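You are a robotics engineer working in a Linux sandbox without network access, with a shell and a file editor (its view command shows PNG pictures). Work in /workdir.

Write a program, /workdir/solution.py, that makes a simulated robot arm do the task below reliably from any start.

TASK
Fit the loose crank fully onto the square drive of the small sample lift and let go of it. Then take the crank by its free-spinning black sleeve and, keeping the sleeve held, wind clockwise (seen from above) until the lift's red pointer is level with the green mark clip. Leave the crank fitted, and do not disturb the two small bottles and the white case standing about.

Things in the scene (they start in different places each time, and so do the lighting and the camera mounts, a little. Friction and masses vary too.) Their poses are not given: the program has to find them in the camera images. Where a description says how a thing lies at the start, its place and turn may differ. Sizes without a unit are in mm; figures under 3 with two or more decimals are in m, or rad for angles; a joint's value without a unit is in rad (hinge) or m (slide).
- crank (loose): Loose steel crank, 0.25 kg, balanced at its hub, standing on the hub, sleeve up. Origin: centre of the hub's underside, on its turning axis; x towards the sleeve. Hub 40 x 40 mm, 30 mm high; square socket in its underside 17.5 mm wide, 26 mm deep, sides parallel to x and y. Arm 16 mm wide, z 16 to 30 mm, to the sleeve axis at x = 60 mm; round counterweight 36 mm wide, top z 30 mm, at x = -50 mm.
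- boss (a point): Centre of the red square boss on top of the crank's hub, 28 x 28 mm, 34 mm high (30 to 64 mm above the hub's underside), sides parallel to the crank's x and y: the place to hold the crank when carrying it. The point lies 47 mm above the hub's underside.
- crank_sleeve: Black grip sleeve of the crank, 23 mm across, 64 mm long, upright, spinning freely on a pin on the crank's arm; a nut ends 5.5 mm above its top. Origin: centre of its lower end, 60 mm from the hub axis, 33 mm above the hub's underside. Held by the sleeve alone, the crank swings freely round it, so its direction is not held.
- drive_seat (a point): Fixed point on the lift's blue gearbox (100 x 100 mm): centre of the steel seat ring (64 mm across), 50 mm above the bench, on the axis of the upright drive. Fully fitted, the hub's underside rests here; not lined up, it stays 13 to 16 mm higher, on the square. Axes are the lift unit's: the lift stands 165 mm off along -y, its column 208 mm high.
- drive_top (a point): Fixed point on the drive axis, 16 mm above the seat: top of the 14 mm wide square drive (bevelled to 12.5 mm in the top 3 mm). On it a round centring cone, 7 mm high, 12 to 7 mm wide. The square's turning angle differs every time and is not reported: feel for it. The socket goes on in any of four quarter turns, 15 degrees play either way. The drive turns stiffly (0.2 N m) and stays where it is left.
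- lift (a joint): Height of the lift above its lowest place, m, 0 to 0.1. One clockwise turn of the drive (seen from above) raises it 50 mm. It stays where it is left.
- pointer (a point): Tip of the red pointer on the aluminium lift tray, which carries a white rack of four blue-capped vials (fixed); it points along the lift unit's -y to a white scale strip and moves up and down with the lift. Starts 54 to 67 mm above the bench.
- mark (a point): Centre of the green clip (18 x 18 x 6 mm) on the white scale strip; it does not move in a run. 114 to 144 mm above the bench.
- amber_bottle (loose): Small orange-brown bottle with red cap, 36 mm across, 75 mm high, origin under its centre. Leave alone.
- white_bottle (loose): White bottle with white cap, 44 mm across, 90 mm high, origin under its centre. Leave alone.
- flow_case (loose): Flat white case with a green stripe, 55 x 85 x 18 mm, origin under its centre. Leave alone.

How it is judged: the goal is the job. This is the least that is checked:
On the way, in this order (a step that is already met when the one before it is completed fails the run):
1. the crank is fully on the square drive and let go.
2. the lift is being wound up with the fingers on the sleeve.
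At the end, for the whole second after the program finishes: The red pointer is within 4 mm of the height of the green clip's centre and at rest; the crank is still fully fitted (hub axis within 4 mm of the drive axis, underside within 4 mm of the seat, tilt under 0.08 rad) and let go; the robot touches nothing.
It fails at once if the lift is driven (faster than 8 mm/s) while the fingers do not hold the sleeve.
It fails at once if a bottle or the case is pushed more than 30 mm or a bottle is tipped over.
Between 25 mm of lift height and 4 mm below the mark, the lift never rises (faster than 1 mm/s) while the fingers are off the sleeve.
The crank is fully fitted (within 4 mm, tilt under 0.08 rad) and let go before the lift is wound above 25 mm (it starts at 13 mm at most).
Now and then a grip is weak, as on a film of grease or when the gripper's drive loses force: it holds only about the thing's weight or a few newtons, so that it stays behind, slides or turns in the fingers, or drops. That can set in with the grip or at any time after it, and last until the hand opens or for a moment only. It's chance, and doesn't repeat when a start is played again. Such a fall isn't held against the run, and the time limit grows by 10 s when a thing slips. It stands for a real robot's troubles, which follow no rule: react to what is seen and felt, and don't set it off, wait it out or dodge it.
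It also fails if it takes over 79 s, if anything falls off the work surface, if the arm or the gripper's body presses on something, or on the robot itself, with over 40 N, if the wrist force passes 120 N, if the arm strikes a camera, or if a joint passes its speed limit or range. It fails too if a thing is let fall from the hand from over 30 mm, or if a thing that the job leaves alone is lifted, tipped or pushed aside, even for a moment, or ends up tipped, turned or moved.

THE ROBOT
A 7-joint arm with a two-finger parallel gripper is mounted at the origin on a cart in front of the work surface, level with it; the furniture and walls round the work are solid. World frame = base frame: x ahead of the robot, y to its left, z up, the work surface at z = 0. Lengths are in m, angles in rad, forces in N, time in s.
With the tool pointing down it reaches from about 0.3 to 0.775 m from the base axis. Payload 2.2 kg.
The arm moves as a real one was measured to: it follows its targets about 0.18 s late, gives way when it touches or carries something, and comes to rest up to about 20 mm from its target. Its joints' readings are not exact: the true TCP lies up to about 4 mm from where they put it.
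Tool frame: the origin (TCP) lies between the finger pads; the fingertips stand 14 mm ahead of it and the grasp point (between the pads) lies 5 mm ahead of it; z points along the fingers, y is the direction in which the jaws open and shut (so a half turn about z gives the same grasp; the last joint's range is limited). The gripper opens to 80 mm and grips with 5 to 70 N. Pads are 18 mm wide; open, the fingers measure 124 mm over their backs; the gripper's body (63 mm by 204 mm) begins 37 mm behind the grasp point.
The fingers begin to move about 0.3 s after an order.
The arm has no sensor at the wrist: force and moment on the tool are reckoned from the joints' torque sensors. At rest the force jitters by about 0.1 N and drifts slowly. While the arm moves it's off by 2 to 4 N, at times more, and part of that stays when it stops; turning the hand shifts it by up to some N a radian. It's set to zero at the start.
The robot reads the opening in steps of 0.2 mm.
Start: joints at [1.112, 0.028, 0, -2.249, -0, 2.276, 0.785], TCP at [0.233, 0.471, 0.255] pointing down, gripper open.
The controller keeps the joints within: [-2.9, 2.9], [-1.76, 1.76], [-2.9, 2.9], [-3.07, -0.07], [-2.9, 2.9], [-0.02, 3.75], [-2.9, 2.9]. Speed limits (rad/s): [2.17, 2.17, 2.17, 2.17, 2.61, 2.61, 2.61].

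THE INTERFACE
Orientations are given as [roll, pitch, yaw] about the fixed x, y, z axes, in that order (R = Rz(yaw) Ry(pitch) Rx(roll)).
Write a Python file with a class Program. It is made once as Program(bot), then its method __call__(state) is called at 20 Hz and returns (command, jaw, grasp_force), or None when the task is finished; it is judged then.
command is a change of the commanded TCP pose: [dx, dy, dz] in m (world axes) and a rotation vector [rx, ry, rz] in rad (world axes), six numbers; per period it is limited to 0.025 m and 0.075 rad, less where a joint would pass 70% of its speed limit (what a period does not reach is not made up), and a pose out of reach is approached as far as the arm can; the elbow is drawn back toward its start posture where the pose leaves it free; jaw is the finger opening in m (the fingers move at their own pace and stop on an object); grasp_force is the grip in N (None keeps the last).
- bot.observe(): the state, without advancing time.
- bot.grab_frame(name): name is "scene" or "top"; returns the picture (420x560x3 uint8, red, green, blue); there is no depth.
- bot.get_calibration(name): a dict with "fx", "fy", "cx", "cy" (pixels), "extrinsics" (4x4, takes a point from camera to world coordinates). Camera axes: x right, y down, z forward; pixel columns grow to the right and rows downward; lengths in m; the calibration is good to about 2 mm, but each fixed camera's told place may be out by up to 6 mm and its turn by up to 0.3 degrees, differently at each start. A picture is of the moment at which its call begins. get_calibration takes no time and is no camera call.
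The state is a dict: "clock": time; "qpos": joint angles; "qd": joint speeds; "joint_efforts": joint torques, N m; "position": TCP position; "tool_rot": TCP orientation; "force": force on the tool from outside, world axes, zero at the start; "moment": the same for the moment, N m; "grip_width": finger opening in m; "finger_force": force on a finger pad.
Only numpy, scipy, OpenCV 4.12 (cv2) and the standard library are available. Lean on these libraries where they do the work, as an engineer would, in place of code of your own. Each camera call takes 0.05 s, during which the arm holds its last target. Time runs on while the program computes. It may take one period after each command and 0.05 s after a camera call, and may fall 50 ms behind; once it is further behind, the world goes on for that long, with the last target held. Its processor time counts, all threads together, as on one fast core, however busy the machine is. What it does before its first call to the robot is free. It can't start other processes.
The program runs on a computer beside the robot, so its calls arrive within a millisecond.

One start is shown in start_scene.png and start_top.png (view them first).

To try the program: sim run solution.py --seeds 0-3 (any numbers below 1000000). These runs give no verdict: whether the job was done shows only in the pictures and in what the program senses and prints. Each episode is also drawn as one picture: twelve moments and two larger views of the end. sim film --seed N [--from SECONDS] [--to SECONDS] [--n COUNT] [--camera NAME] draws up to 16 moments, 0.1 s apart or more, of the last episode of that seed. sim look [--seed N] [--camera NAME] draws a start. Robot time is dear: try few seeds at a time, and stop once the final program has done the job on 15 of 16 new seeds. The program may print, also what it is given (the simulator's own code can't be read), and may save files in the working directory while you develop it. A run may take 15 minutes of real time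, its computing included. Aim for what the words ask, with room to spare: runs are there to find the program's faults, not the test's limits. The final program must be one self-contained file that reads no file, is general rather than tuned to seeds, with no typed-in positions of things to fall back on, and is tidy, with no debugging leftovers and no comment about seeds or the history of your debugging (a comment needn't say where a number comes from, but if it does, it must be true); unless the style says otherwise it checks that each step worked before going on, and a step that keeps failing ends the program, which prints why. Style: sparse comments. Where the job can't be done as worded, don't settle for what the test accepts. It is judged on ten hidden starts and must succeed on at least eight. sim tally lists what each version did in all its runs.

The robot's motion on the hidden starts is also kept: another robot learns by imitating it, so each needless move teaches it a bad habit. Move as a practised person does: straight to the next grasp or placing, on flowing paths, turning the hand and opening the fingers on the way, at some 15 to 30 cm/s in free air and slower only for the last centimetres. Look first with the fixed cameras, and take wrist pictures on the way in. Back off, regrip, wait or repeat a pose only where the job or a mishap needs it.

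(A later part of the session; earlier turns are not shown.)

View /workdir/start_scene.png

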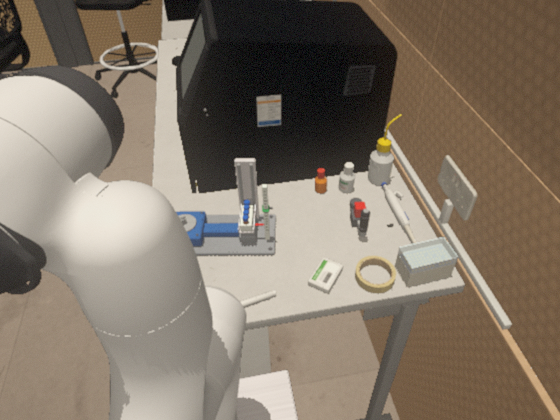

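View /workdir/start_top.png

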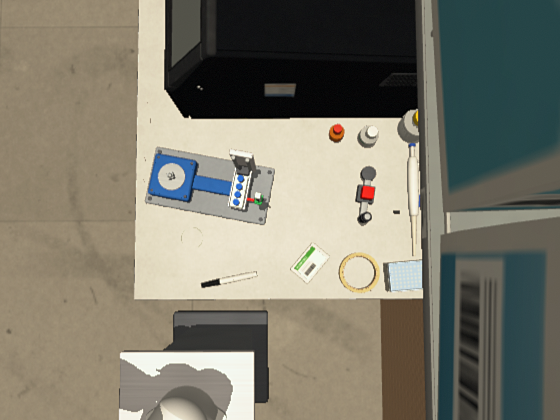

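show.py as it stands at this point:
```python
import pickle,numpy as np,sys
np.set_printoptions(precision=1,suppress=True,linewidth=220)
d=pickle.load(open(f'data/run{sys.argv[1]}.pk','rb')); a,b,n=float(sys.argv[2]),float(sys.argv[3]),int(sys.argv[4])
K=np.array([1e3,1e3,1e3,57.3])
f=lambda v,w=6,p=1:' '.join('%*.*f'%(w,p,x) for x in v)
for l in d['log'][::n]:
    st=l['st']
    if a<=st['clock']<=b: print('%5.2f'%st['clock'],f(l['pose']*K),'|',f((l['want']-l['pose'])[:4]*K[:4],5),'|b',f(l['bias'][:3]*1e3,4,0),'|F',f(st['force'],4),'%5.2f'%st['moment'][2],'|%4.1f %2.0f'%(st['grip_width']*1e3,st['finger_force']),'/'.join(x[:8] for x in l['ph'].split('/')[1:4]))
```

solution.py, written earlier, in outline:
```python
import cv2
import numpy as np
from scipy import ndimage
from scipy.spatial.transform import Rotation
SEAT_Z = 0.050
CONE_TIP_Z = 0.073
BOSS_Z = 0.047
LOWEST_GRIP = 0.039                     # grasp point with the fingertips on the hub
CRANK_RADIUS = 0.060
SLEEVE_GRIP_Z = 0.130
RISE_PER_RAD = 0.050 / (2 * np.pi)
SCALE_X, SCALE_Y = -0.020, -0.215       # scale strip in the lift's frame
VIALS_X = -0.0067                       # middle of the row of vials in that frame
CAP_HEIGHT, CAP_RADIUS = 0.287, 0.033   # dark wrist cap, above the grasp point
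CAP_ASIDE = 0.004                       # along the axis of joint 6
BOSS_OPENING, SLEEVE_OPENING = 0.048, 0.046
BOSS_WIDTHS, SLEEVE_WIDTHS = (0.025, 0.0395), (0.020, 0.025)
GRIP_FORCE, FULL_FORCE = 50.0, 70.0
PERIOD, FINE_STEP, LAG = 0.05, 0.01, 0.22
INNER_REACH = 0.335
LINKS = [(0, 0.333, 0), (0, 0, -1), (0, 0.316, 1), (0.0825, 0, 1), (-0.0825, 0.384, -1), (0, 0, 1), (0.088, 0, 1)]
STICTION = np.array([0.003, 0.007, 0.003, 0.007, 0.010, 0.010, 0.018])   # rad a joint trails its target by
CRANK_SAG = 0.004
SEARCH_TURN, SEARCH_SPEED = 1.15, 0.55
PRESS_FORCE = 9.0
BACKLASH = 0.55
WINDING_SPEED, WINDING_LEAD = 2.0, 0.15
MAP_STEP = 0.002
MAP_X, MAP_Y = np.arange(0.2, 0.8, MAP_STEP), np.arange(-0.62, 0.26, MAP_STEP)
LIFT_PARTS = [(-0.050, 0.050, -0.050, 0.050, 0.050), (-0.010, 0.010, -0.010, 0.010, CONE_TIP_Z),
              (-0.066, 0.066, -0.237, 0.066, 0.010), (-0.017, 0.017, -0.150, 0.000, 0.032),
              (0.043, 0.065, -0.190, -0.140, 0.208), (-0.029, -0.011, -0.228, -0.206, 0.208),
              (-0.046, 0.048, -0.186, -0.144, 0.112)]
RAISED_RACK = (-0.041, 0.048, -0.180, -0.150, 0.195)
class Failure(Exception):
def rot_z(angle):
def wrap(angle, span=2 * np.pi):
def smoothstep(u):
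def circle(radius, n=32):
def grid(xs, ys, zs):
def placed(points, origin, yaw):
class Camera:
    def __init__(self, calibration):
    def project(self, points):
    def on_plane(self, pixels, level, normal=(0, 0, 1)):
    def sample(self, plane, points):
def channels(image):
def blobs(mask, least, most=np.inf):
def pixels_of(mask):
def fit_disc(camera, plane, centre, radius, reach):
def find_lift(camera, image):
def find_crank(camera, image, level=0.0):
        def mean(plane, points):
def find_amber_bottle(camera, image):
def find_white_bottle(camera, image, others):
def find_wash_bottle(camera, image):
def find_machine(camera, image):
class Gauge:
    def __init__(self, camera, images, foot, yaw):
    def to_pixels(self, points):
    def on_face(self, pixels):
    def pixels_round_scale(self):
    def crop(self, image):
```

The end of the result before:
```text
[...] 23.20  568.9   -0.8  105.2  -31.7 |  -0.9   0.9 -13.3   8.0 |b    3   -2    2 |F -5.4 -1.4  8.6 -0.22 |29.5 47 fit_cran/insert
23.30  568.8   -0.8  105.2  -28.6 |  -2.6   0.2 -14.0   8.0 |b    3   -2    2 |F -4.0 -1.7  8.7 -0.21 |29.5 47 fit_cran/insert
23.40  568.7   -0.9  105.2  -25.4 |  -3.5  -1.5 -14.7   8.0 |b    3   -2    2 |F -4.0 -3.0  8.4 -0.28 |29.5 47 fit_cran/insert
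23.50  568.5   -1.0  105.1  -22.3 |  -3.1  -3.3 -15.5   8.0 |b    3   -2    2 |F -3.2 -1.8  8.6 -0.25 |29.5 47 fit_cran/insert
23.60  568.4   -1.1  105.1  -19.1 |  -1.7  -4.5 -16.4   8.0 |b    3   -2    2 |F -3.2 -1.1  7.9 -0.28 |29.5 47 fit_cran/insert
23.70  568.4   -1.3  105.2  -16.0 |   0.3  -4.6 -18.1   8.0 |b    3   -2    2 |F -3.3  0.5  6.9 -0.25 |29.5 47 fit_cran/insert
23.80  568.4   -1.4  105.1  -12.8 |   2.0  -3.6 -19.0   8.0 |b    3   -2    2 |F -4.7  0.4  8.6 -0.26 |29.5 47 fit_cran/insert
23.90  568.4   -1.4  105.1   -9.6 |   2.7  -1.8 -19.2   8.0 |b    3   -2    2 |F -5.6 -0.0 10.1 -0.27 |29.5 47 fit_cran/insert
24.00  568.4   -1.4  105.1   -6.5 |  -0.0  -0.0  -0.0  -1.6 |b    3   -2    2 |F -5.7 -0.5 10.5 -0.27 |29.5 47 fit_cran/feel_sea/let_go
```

```bash
cd /workdir; python3 show.py 10 8.6 13.8 2; python3 - <<'E'
import pickle,numpy as np
np.set_printoptions(precision=1,suppress=True,linewidth=220)
for n in [3,6,8,10,12,13,15,17]:
    d=pickle.load(open(f'data/run{n}.pk','rb')); last=None; out=[]
    for l in d['log']:
        if last is None or np.any(l['shift']!=last): out.append('%.1f %s'%(l['st']['clock'],l['shift'][:2]*1e3)); last=l['shift']
    print(n,d['info']['foot'][:2]*1e3,' | '.join(out))
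E
```

```bash
cd /workdir; cat pic.py; python3 show.py 6 9.5 14 2; python3 show.py 8 8.2 11 2
```

```text
 8.60  382.1  -38.9  178.9   76.7 |  47.3  32.3 -20.2  12.2 |b    1   -2    3 |F -3.1 -1.6 -0.7 -0.48 |27.7 50 fit_cran/carry/follow
 8.70  396.6  -25.6  173.1   82.2 |  51.6  31.4 -18.2   9.1 |b    1   -2    3 |F -4.0 -1.6 -2.4 -0.62 |27.7 50 fit_cran/carry/follow
 8.80  414.5  -12.2  168.5   86.7 |  51.9  28.8 -20.6   5.8 |b    1   -2    3 |F -4.8 -3.1 -3.6 -0.96 |27.7 50 fit_cran/carry/follow
 8.90  433.7    0.6  163.4   89.7 |  50.2  25.3 -22.7   3.1 |b    1   -2    3 |F -3.1 -2.9 -2.0 -0.78 |27.7 50 fit_cran/carry/follow
 9.00  452.5   12.2  156.8   91.2 |  47.9  21.8 -19.8   1.6 |b    2   -2    2 |F -1.6 -2.1 -2.4 -0.55 |27.7 50 fit_cran/carry/follow
 9.15  478.4   25.0  146.1   92.6 |  41.5  18.0  -8.4   0.2 |b    2   -2    2 |F -1.4 -3.2 -3.1 -0.80 |27.7 50 fit_cran/carry/follow
 9.25  492.3   30.6  140.0   93.1 |  34.5  15.5  -0.4  -0.3 |b    3   -2    2 |F -2.4 -3.6 -4.6 -0.73 |27.7 50 fit_cran/carry/follow
 9.35  505.3   37.1  136.7   93.3 |  24.0  10.0   3.2  -0.5 |b    4   -1    2 |F -1.0 -2.6 -6.4 -0.54 |27.7 50 fit_cran/carry/follow
 9.50  520.0   44.8  136.3   93.4 |   9.6   2.4  -0.1  -0.6 |b    6   -0    3 |F -0.4 -1.9 -5.8 -0.47 |27.7 50 fit_cran/carry/follow
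 9.60  525.5   46.9  136.6   93.3 |   4.1   0.4  -3.8  -0.5 |b    7   -0    3 |F -1.7 -1.3 -6.2 -0.44 |27.7 50 fit_cran/carry/follow
 9.70  528.9   47.2  136.2   93.2 |   0.7   0.0  -7.0  -0.4 |b    7   -0    4 |F -2.2 -0.9 -4.9 -0.42 |27.7 50 fit_cran/carry/follow
 9.80  530.5   47.4  135.0   93.1 |  -0.9  -0.1  -8.9  -0.3 |b    7   -0    3 |F -2.1 -0.9 -4.0 -0.41 |27.7 50 fit_cran/carry/follow
 9.90  530.1   47.4  132.2   93.0 |  -0.5  -0.1  -9.8  -0.2 |b    7   -0    3 |F -2.5 -0.8 -3.1 -0.39 |27.7 50 fit_cran/insert
10.00  528.9   47.3  128.1   93.0 |   0.7  -0.0  -9.2  -0.2 |b    7   -0    3 |F -2.0 -1.1 -2.3 -0.35 |27.7 50 fit_cran/insert
10.10  528.3   47.3  123.4   93.0 |   1.3  -0.0  -8.2  -0.2 |b    7   -0    3 |F -2.6 -0.5 -2.4 -0.35 |27.7 50 fit_cran/insert
10.20  528.2   47.3  118.8   93.0 |   1.3  -0.0  -7.2  -0.2 |b    8   -0    3 |F -2.1 -0.5 -2.7 -0.32 |27.7 50 fit_cran/insert
10.30  528.5   47.3  114.7   93.0 |   1.1  -0.1  -6.7  -0.2 |b    8   -0    3 |F -1.6 -0.6 -2.2 -0.23 |27.7 50 fit_cran/insert
10.40  528.8   47.3  111.2   92.9 |   0.8  -0.0  -5.9  -0.1 |b    8   -0    3 |F -3.3  0.3  1.8 -0.18 |27.7 50 fit_cran/insert
10.50  529.6   47.5  110.7   92.9 |  -0.1  -0.2  -7.9  -0.1 |b    8   -0    3 |F -3.3  0.3  0.2 -0.26 |27.7 50 fit_cran/insert
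10.60  530.1   47.5  110.5   92.9 |  -0.5  -0.3 -10.1  -0.1 |b    8   -0    3 |F -3.4  0.5  1.3 -0.26 |27.7 50 fit_cran/insert
10.70  530.6   47.6  110.1   92.9 |  -1.0  -0.4 -11.4  -0.1 |b    8   -0    3 |F -3.9  0.8  2.6 -0.31 |27.7 50 fit_cran/insert
10.80  530.7   48.0  109.7   92.9 |  -0.8  -0.7 -11.9  -1.7 |b    8   -1    3 |F -3.9  0.6  4.1 -0.30 |27.7 50 fit_cran/insert
10.90  530.7   48.5  109.3   92.8 |  -0.5  -0.4 -12.2  -4.7 |b    8   -1    3 |F -4.4  0.3  4.3 -0.39 |27.7 50 fit_cran/insert
11.00  530.8   48.9  109.0   91.1 |  -1.4   0.0 -12.6  -6.2 |b    8   -1    3 |F -4.1  0.4  4.5 -0.32 |27.7 50 fit_cran/insert
11.10  530.9   49.0  108.5   88.5 |  -2.9  -0.1 -13.0  -6.7 |b    8   -1    3 |F -4.5  0.2  3.8 -0.43 |27.7 50 fit_cran/insert
11.20  530.7   49.2  107.5   85.6 |  -3.4  -0.7 -13.4  -5.3 |b    8   -1    3 |F -3.2 -0.3  2.0 -0.24 |27.7 50 fit_cran/insert
11.30  530.8   49.1  106.7   82.6 |  -2.3  -0.3 -13.4  -4.0 |b    8   -1    3 |F -4.7 -0.2  3.9 -0.41 |27.7 50 fit_cran/insert
11.40  530.9   49.3  106.4   81.5 |  -1.5  -0.4 -13.9  -6.0 |b    8   -1    3 |F -3.9  0.0  4.2 -0.28 |27.7 50 fit_cran/insert
11.50  531.0   49.3  106.3   79.2 |  -1.1  -0.2 -14.2  -6.9 |b    8   -1    3 |F -3.5 -0.6  5.3 -0.32 |27.7 50 fit_cran/insert
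11.60  531.2   49.4  106.2   76.3 |  -0.8  -0.2 -14.4  -7.1 |b    8   -1    3 |F -2.9 -0.2  5.0 -0.26 |27.7 50 fit_cran/insert
11.70  531.4   49.6  106.0   73.2 |  -0.7  -0.3 -14.5  -0.8 |b    8   -1    3 |F -2.4 -0.2  4.7 -0.25 |27.7 50 fit_cran/insert
11.80  531.6   50.0  105.8   71.6 |  -0.6  -0.5 -14.9   3.9 |b    8   -1    3 |F -2.6 -0.2  4.2 -0.31 |27.7 50 fit_cran/insert
11.90  531.7   50.5  105.6   72.3 |  -0.4  -0.7 -14.8   6.3 |b    8   -1    3 |F -3.5  0.1  5.3 -0.44 |27.7 50 fit_cran/insert
12.00  531.6   51.1  105.4   74.5 |  -0.2  -0.8 -15.2   7.3 |b    8   -1    3 |F -2.3 -0.1  4.3 -0.28 |27.7 50 fit_cran/insert
12.10  531.5   52.1  104.9   77.4 |  -0.1  -1.3 -15.3   7.6 |b    8   -1    3 |F -1.8 -0.4  5.0 -0.22 |27.7 50 fit_cran/insert
12.20  531.4   53.6  104.2   80.5 |   0.1  -1.9 -14.9   7.6 |b    8   -1    3 |F -2.3 -0.6  5.0 -0.33 |27.7 50 fit_cran/insert
12.30  531.0   54.8  103.5   83.6 |   0.3  -2.1 -14.9   7.6 |b    8   -1    3 |F -2.6 -1.8  3.3 -0.39 |27.7 50 fit_cran/insert
12.40  530.6   55.4  102.7   86.8 |   0.5  -1.7 -14.1   7.6 |b    8   -1    3 |F -3.9 -3.6  5.8 -0.46 |27.7 50 fit_cran/insert
12.50  530.2   55.3  101.7   89.9 |   0.6  -1.0 -12.6   7.6 |b    8   -1    3 |F -5.1 -3.0  7.0 -0.39 |27.7 50 fit_cran/insert
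12.60  529.8   55.2  101.3   93.0 |   0.7  -0.6 -11.8   7.7 |b    8   -1    3 |F -6.0 -2.4  5.8 -0.28 |27.7 50 fit_cran/insert
12.70  529.3   55.1  101.0   96.2 |   0.8  -0.3 -12.0   7.7 |b    8   -1    3 |F -4.5 -3.4  3.8 -0.25 |27.7 50 fit_cran/insert
12.80  528.8   54.9   99.8   99.4 |   0.9  -0.0 -11.5   6.1 |b    8   -1    3 |F -2.4 -3.0  4.0 -0.23 |27.7 50 fit_cran/insert
12.90  528.3   54.6   98.3  102.4 |   0.9   0.2 -10.9   3.0 |b    8   -1    3 |F -1.7 -3.0  3.8 -0.29 |27.7 50 fit_cran/insert
13.00  528.2   54.4   97.1  103.6 |   0.6   0.3 -10.1   1.8 |b    8   -1    3 |F -1.9 -3.2  5.3 -0.32 |27.7 50 fit_cran/insert
13.10  528.2   54.3   96.8  103.9 |   0.4   0.2 -10.1   1.6 |b    8   -1    3 |F -2.0 -3.2  4.5 -0.28 |27.7 50 fit_cran/insert
13.20  528.2   54.3   96.8  104.0 |   0.0  -0.0   0.0  -0.0 |b    8   -1    3 |F -2.2 -3.2  4.7 -0.30 |27.7 50 until
13.30  528.2   54.3   96.9  104.0 |  -0.0   0.1  -0.0  -0.0 |b    8   -1    3 |F -2.3 -2.5  4.3 -0.31 |27.7 50 until
13.40  528.2   54.3   96.9  104.0 |  -0.0   0.1  -0.0  -0.0 |b    8   -1    3 |F -2.2 -2.6  4.1 -0.30 |27.7 50 until
13.50  528.3   54.3   96.9  104.0 |  -0.1   0.1  -0.1  -0.0 |b    8   -1    3 |F -0.5 -1.9  2.1 -0.31 |30.0  0 until
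13.60  528.8   54.3   97.2  104.0 |  -0.6   0.0  -0.4  -0.0 |b    8   -1    3 |F -0.6 -2.0  2.3 -0.35 |38.6  0 until
13.70  529.3   54.4   97.6  104.0 |  -1.1  -0.0  -0.5  -0.0 |b    7   -1    3 |F -0.9 -2.1  1.8 -0.40 |46.3  0 wind_to_/take_sle/follow
13.80  529.6   54.4   97.8  104.0 |  -1.4  -0.1   2.8  -0.0 |b    7   -1    3 |F -0.9 -2.0  1.8 -0.40 |47.9  0 wind_to_/take_sle/follow
3 [568.1  -3. ] 0.0 [0. 0.] | 3.2 [ 1.2 -2.6] | 10.3 [-0.4 -2.6] | 10.7 [-0.4 -2.6]
6 [520.7  -6.4] 0.0 [0. 0.] | 3.5 [0.4 0.4] | 4.1 [1.2 0. ] | 9.0 [-1.2  0. ] | 9.4 [-1.2 -0.4]
8 [544.8 -24.3] 0.0 [0. 0.] | 3.5 [-0.4  0.4] | 3.8 [ 0.  -0.8] | 7.5 [-1.2 -1.2] | 7.9 [-1.2 -0.8]
10 [529.6  47.2] 0.0 [0. 0.] | 3.4 [0.4 2.6] | 3.9 [0.4 3. ] | 9.1 [0.  1.2] | 9.4 [-0.4  1.2]
12 [500.7  -3.7] 0.0 [0. 0.] | 3.4 [-1.6  4.6] | 4.0 [-1.4  4.8] | 8.8 [-0.8  3.8] | 9.3 [-0.4  3.8]
13 [529.2  13.8] 0.0 [0. 0.] | 3.5 [3.  3.4] | 3.9 [3.4 3. ] | 7.8 [2.6 3.4] | 8.2 [2.6 3. ]
15 [570.   4.] 0.0 [0. 0.] | 3.5 [-0.4  6. ] | 4.1 [0.4 4.2] | 8.8 [-3.   2.6] | 9.1 [-2.6  3. ]
17 [517.4  30.6] 0.0 [0. 0.] | 3.6 [-5.2  4.2] | 4.0 [-5.6  4.8] | 8.7 [-5.6  3.4] | 9.1 [-6.  3.]
```

```text
import pickle,numpy as np,sys,cv2
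from part1 import *
d=pickle.load(open(f'data/run{sys.argv[1]}.pk','rb')); ct,cs=Camera(d['top']),Camera(d['scene']); f=d['info']['foot']
T=[]
for st,n,im in d['pics'][3:]:
    c=ct if n=='top' else cs
    u=c.project(f+[0,-.08,.1]).astype(int); u=np.maximum(u,[80,60])
    o=cv2.resize(im[u[1]-60:u[1]+60,u[0]-80:u[0]+80,::-1],None,fx=3,fy=3,interpolation=cv2.INTER_CUBIC)
    cv2.putText(o,'%.1f'%st['clock'],(5,20),0,.7,(0,0,255),2); T.append(o)
T+=[0*T[0]]*(-len(T)%4)
cv2.imwrite('pics/z1.png',np.vstack([np.hstack(T[i:i+4]) for i in range(0,len(T),4)]))
last=None
for l in d['log']:
    if last is None or (l['shift']!=last).any(): print(l['st']['clock'],l['shift']*1e3); last=l['shift']
 9.50  514.4   -5.7  139.2   53.0 |   6.3  -0.7  -5.1  -0.2 |b    6   -2    2 |F -0.1 -3.5 -2.5 -0.34 |27.7 50 fit_cran/carry/follow
 9.60  518.7   -4.8  138.0   52.9 |   2.0  -1.6  -7.5  -0.1 |b    7   -2    2 |F  0.3 -2.6 -1.5 -0.16 |27.7 50 fit_cran/carry/follow
 9.70  520.8   -5.6  136.2   52.8 |  -0.2  -0.8  -9.2   0.0 |b    7   -2    2 |F  0.2 -2.1 -1.1 -0.12 |27.7 50 fit_cran/carry/follow
 9.80  521.4   -6.9  133.6   52.7 |  -0.7   0.5 -10.0   0.1 |b    7   -2    2 |F  0.5 -1.9 -0.9 -0.06 |27.7 50 fit_cran/insert
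 9.90  520.6   -7.6  130.0   52.7 |   0.1   1.2  -9.9   0.1 |b    7   -2    2 |F  0.4 -1.4 -1.0  0.01 |27.7 50 fit_cran/insert
10.00  519.8   -7.4  125.6   52.7 |   0.8   1.0  -9.1   0.1 |b    7   -2    2 |F  0.2 -0.1 -1.4  0.05 |27.7 50 fit_cran/insert
10.10  519.5   -6.7  121.0   52.8 |   1.1   0.3  -8.1   0.0 |b    7   -2    2 |F -0.6  0.7 -0.3 -0.05 |27.7 50 fit_cran/insert
10.20  519.6   -6.1  116.8   52.8 |   1.1  -0.3  -7.5   0.0 |b    7   -2    2 |F -0.2  0.0  0.4 -0.03 |27.7 50 fit_cran/insert
10.30  519.8   -5.9  113.0   52.8 |   0.9  -0.5  -7.3   0.0 |b    7   -2    2 |F -0.1 -0.0  0.1 -0.02 |27.7 50 fit_cran/insert
10.40  520.0   -6.1  109.6   52.8 |   0.7  -0.3  -7.0   0.0 |b    8   -2    2 |F -1.8 -0.2  2.9 -0.22 |27.7 50 fit_cran/insert
10.50  520.7   -6.4  107.3   52.8 |  -0.0  -0.0  -7.1   0.0 |b    8   -2    2 |F -2.5  0.7  5.4 -0.13 |27.7 50 fit_cran/insert
10.60  520.7   -6.3  106.9   52.8 |  -0.0  -0.1  -8.6  -0.0 |b    8   -2    2 |F -2.7  0.2  4.7 -0.15 |27.7 50 fit_cran/insert
10.70  520.7   -6.2  106.8   52.9 |  -0.0  -0.2  -9.8  -0.1 |b    8   -2    2 |F -3.5  0.3  5.9 -0.20 |27.7 50 fit_cran/insert
10.80  520.7   -6.2  106.7   52.9 |   0.5   0.2 -10.5  -3.2 |b    8   -2    2 |F -4.1  0.3  6.8 -0.22 |27.7 50 fit_cran/insert
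10.90  520.7   -6.2  106.7   52.3 |   0.2   1.1 -11.1  -5.8 |b    8   -2    2 |F -4.7  0.4  6.5 -0.27 |27.7 50 fit_cran/insert
11.00  520.8   -6.1  106.6   50.0 |  -0.9   1.5 -11.5  -6.6 |b    8   -2    2 |F -4.8 -0.3  7.4 -0.22 |27.7 50 fit_cran/insert
11.10  520.8   -5.9  106.5   47.2 |  -2.4   0.8 -11.3  -7.0 |b    8   -2    2 |F -5.7 -1.2  8.8 -0.27 |27.7 50 fit_cran/insert
11.20  520.8   -5.8  106.5   44.2 |  -2.5  -0.1 -10.3  -7.2 |b    8   -2    2 |F -4.5 -1.1 10.2  0.05 |27.7 50 fit_cran/insert
11.30  520.8   -5.8  106.5   41.2 |  -2.2  -2.8  -9.2  -0.9 |b    8   -2    2 |F -4.5 -1.2 10.3  0.04 |27.7 50 fit_cran/insert
11.40  520.8   -5.7  106.5   39.6 |  -0.5  -3.6  -8.5   3.7 |b    8   -2    2 |F -4.3 -1.5  9.4 -0.00 |27.7 50 fit_cran/insert
11.50  520.8   -5.8  106.5   40.4 |   1.4  -3.1  -8.0   6.1 |b    8   -2    2 |F -4.2 -0.3  9.5 -0.02 |27.7 50 fit_cran/insert
11.60  520.9   -5.8  106.5   42.7 |   2.6  -1.6  -8.0   7.0 |b    8   -2    2 |F -4.2 -0.4  8.8 -0.00 |27.7 50 fit_cran/insert
11.70  520.9   -5.7  106.6   45.6 |   2.6   0.2  -8.0   7.3 |b    8   -2    2 |F -4.7 -1.3  8.9 -0.10 |27.7 50 fit_cran/insert
11.80  520.9   -5.6  106.6   48.5 |   1.4   1.7  -8.1   7.4 |b    8   -2    2 |F -4.2 -2.1  7.5 -0.08 |27.7 50 fit_cran/insert
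11.90  520.9   -5.4  106.6   51.6 |  -0.5   2.0  -9.4   7.5 |b    8   -2    2 |F -4.6 -2.2  5.3 -0.24 |27.7 50 fit_cran/insert
12.00  521.0   -5.3  106.6   54.8 |  -2.3   1.2 -11.4   7.5 |b    8   -2    2 |F -4.7 -1.5  4.0 -0.26 |27.7 50 fit_cran/insert
12.10  520.8   -5.3  106.3   57.9 |  -2.2   0.3 -12.9   7.5 |b    8   -2    2 |F -3.9 -1.8  4.0 -0.40 |27.7 50 fit_cran/insert
12.20  520.6   -5.6  104.0   61.1 |   0.1   0.2   1.6  -1.6 |b    8   -2    2 |F -2.8 -1.8  0.8 -0.43 |27.7 50 fit_cran/feel_sea/let_go
12.30  520.7   -5.8  101.4   62.5 |  -0.1   0.4   4.2  -3.0 |b    8   -2    2 |F -3.8 -0.4 -0.1 -0.33 |27.7 50 fit_cran/feel_sea/let_go
12.40  520.7   -5.8  101.4   61.6 |  -0.1   0.4   4.2  -2.1 |b    8   -2    2 |F -4.2 -0.9  0.4 -0.38 |27.7 50 fit_cran/feel_sea/let_go
12.50  521.0   -5.8  101.6   61.1 |  -0.3   0.4   4.0  -1.6 |b    8   -2    2 |F -1.7 -1.8  2.5 -0.39 |29.5  0 fit_cran/feel_sea/let_go
12.60  521.6   -5.9  102.1   60.9 |  -0.9   0.5  -0.1  -1.4 |b    7   -2    2 |F -2.3 -2.4  2.3 -0.31 |30.9  0 fit_cran/feel_sea/until
12.70  521.6   -6.1  102.0   60.4 |  -0.9   0.8  -3.6  -0.9 |b    7   -2    2 |F -2.6 -2.4  2.0 -0.31 |31.1  1 fit_cran/feel_sea/until
12.80  521.5   -6.3  101.8   59.7 |  -0.8   0.9  -7.0  -0.2 |b    7   -2    2 |F -2.6 -2.4  3.2 -0.22 |31.1  1 fit_cran/feel_sea/until
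12.90  521.3   -6.2  100.7   59.4 |  -0.6   0.8  -9.5   0.1 |b    7   -1    2 |F -2.3 -1.4  3.1 -0.15 |31.1  1 fit_cran/feel_sea/until
13.00  521.2   -6.0   98.2   59.4 |  -0.5   0.6 -10.6   0.1 |b    7   -1    2 |F -2.6 -1.0  3.9 -0.13 |31.1  1 fit_cran/feel_sea/until
13.10  521.1   -5.7   94.8   59.5 |  -0.4   0.4 -10.8   0.0 |b    7   -1    2 |F -2.3 -1.4  2.8 -0.21 |31.1  1 fit_cran/feel_sea/until
13.20  521.2   -5.5   91.1   59.5 |  -0.5   0.1 -10.7   0.0 |b    7   -1    2 |F -1.3 -0.9  2.3 -0.07 |31.1  1 fit_cran/feel_sea/until
13.30  521.5   -5.3   88.4   59.5 |  -0.8  -0.1 -11.0   0.0 |b    6   -1    2 |F -6.4 -1.7  7.2 -0.08 |31.1  3 fit_cran/feel_sea/until
13.40  521.5   -5.3   88.3   59.5 |  -0.8  -0.1 -12.9   0.0 |b    6   -1    2 |F -5.5 -1.7  8.8 -0.07 |31.1  5 fit_cran/feel_sea/until
13.50  521.5   -5.3   88.3   59.5 |  -0.8  -0.1 -14.3   0.0 |b    6   -1    2 |F -5.9 -1.6  9.8 -0.09 |31.1  6 fit_cran/feel_sea/until
13.60  521.4   -5.3   88.3   59.5 |  -0.8  -0.1 -15.1   0.0 |b    6   -1    2 |F -5.9 -1.7 10.7 -0.10 |31.1  6 fit_cran/feel_sea/until
13.70  521.4   -5.3   88.3   59.5 |   0.0  -0.0   0.0  -0.0 |b    6   -1    2 |F -5.8 -1.7 11.2 -0.10 |31.1  6 until
13.80  521.5   -5.3   88.5   59.5 |  -0.1  -0.0  -0.2   0.0 |b    6   -1    2 |F -3.8 -2.2  4.0 -0.13 |31.1  3 until
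13.90  521.5   -5.3   88.5   59.4 |  -0.1   0.0  -0.2   0.1 |b    6   -1    2 |F -3.9 -2.1  4.1 -0.11 |31.1  3 until
14.00  521.5   -5.3   88.5   59.4 |  -0.1   0.0  -0.2   0.1 |b    6   -1    2 |F -0.7 -1.9  1.9 -0.16 |33.1  1 until
 8.20  545.6  -24.0  134.7   -8.1 |  -0.9  -0.3  -7.1  -0.0 |b    7   -3    2 |F -2.7  6.1 -0.9 -0.22 |27.7 49 fit_cran/carry/follow
 8.30  546.3  -24.0  132.3   -8.1 |  -1.5  -0.3  -8.1  -0.0 |b    7   -3    2 |F -2.5  6.6 -1.1 -0.26 |27.7 49 fit_cran/insert
 8.40  545.2  -24.1  129.1   -8.1 |  -0.4  -0.2  -8.5  -0.0 |b    7   -3    2 |F -1.3  6.9 -0.9 -0.36 |27.7 49 fit_cran/insert
 8.50  544.3  -24.4  125.2   -8.1 |   0.5   0.1  -8.1  -0.0 |b    7   -3    2 |F -1.9  7.6 -0.9 -0.39 |27.7 49 fit_cran/insert
 8.60  544.0  -24.7  120.8   -8.1 |   0.8   0.4  -7.3  -0.0 |b    7   -3    2 |F -2.5  6.8 -0.5 -0.30 |27.7 49 fit_cran/insert
 8.70  544.1  -25.0  116.5   -8.1 |   0.7   0.7  -6.7   0.0 |b    7   -2    2 |F -1.7  7.3 -0.5 -0.37 |27.7 49 fit_cran/insert
 8.80  544.3  -25.1  112.6   -8.1 |   0.5   0.8  -6.3   0.0 |b    7   -2    2 |F -2.1  7.8 -0.3 -0.38 |27.7 49 fit_cran/insert
 8.90  544.6  -24.7  109.1   -8.1 |   0.2   0.4  -6.4   0.0 |b    7   -2    2 |F -2.0  9.8 -0.4 -0.46 |27.7 49 fit_cran/insert
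 9.00  544.9  -24.2  107.3   -8.1 |  -0.1  -0.1  -6.6  -0.0 |b    7   -2    2 |F -2.9  8.5  3.2 -0.44 |27.7 49 fit_cran/insert
 9.10  544.7  -24.2  106.1   -8.1 |   0.1  -0.1  -8.7  -0.0 |b    7   -2    2 |F -2.3  8.4  1.8 -0.44 |27.7 49 fit_cran/insert
 9.20  544.8  -24.1  104.8   -8.1 |  -0.0  -0.1  -9.9  -0.0 |b    7   -2    2 |F -3.4  8.2  3.2 -0.39 |27.7 49 fit_cran/insert
 9.30  544.8  -24.1  103.6   -8.1 |  -0.0  -0.1 -10.7  -0.0 |b    7   -2    2 |F -4.2  8.7  4.4 -0.39 |27.7 49 fit_cran/insert
 9.40  544.8  -24.1  102.9   -8.1 |  -0.0  -0.0 -11.5  -0.0 |b    7   -2    2 |F -4.6  8.7  5.3 -0.37 |27.7 49 fit_cran/insert
 9.50  544.8  -24.1  102.4   -8.1 |  -0.0  -0.0 -12.2  -0.0 |b    7   -2    2 |F -5.4  9.0  5.4 -0.35 |27.7 49 fit_cran/insert
 9.60  544.8  -24.1  101.9   -8.1 |  -0.0  -0.0 -13.0  -3.2 |b    7   -2    2 |F -5.2  9.2  5.5 -0.37 |27.7 49 fit_cran/insert
 9.70  544.8  -24.1  101.4   -8.5 |  -0.0  -0.0 -13.2  -5.9 |b    7   -2    2 |F -5.7  9.7  6.9 -0.25 |27.7 49 fit_cran/insert
 9.80  544.8  -24.0  101.0  -10.7 |  -0.0  -0.1 -13.2  -6.9 |b    7   -2    2 |F -5.2  9.2  7.8 -0.18 |27.7 49 fit_cran/insert
 9.90  544.8  -23.8  100.9  -13.4 |  -0.0  -0.2 -13.5  -7.4 |b    7   -2    2 |F -4.9 10.0  7.2 -0.22 |27.7 49 fit_cran/insert
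10.00  544.8  -23.6  100.9  -16.3 |  -0.0  -0.2 -14.2  -1.3 |b    7   -2    2 |F -5.1 10.2  6.1 -0.16 |27.7 49 fit_cran/insert
10.10  544.9  -23.5  100.9  -17.8 |  -0.1  -0.3 -14.6   3.4 |b    7   -2    2 |F -6.8  9.2  7.6 -0.12 |27.7 49 fit_cran/insert
10.20  544.9  -23.5  100.8  -17.2 |  -0.0  -0.2 -14.7   5.9 |b    7   -2    2 |F -6.6  9.4  7.6 -0.27 |27.7 49 fit_cran/insert
10.30  544.9  -23.5  100.5  -15.0 |   0.0  -0.1 -15.0   6.9 |b    7   -2    2 |F -5.8  8.5  6.2 -0.26 |27.7 49 fit_cran/insert
10.40  544.8  -23.4   99.6  -12.1 |   0.1  -0.1 -15.5   5.6 |b    7   -2    2 |F -5.4  7.5  4.2 -0.22 |27.7 49 fit_cran/insert
10.50  544.6  -23.4   96.6   -9.2 |   0.2  -0.1 -15.0   2.7 |b    7   -2    2 |F -4.2  7.6  2.4 -0.27 |27.7 49 fit_cran/insert
10.60  544.6  -23.7   95.3   -8.2 |   0.1   0.1 -12.2   1.7 |b    7   -2    2 |F -9.0  7.9 12.2 -0.38 |27.7 50 fit_cran/insert
10.70  544.6  -23.6   95.3   -8.1 |  -0.0  -0.0  -0.0  -0.1 |b    7   -2    2 |F -8.5  7.6 10.2 -0.38 |27.7 50 until
10.80  544.7  -23.7   95.5   -8.1 |  -0.1   0.0  -0.2  -0.1 |b    7   -2    2 |F -6.2  8.4  4.1 -0.36 |27.7 50 until
10.90  544.7  -23.7   95.5   -8.1 |  -0.1  -0.0  -0.2  -0.1 |b    7   -2    2 |F -6.2  8.3  3.9 -0.36 |27.7 50 until
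11.00  544.8  -23.7   95.5   -8.1 |  -0.2   0.0  -0.3  -0.1 |b    7   -2    2 |F -2.0  7.9  1.5 -0.40 |30.0  0 until
```

```bash
cd /workdir; cat > sg.py <<'E'
import pickle,numpy as np,sys,cv2
from solution import *
T=[]
for s in sys.argv[1:]:
    d=pickle.load(open(f'data/run{s}.pk','rb')); ct=Camera(d['top']); f=d['info']['foot']
    tops=[(st,im) for st,n,im in d['pics'] if n=='top']
    row=[]
    for st,im in [tops[0],tops[-2],tops[-1]]:
        a=Servo(st)
        cap=a.place-a.rotation.apply([0,0,CAP_HEIGHT])+CAP_ASIDE*jacobian(a.joints)[3:,5]
        Z=6;u=ct.project(f+[0,0,.05]).astype(int)
        first=im is not tops[-2][1]
        if not first: u=ct.project(cap).astype(int)
        o=cv2.resize(im[u[1]-40:u[1]+40,u[0]-40:u[0]+40,::-1],None,fx=Z,fy=Z,interpolation=cv2.INTER_CUBIC)
        def dr(P,c):
            for p in ct.project(P): cv2.circle(o,tuple(int(x) for x in (p-u+40+.5)*Z),1,c,-1)
        if first: dr(f+[0,0,.05]+circle(.032),(0,0,255))
        else:
            seen,c=fit_disc(ct,np.log(im[...,1]+np.float32(30)),cap,CAP_RADIUS,.018); print(s,(seen-cap)*1e3,c,np.degrees(st['tool_rot']),ct.origin)
            dr(seen+circle(CAP_RADIUS),(0,0,255))
        row.append(o)
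    T.append(np.hstack(row))
cv2.imwrite('pics/z1.png',np.vstack(T))
E
python3 sg.py 10 3
```

View /workdir/pics/z1.png

```text
10 [-0.4  1.2  0. ] 0.55680186 [ 1.79922873e+02 -1.47738668e-01  9.33445168e+01] [ 0.37677239 -0.2142342   1.44338134]
3 [-0.4 -2.6  0. ] 0.6983803 [-1.79696872e+02 -3.90111777e-02 -3.02561952e+01] [ 0.38907363 -0.21685296  1.43680192]
```

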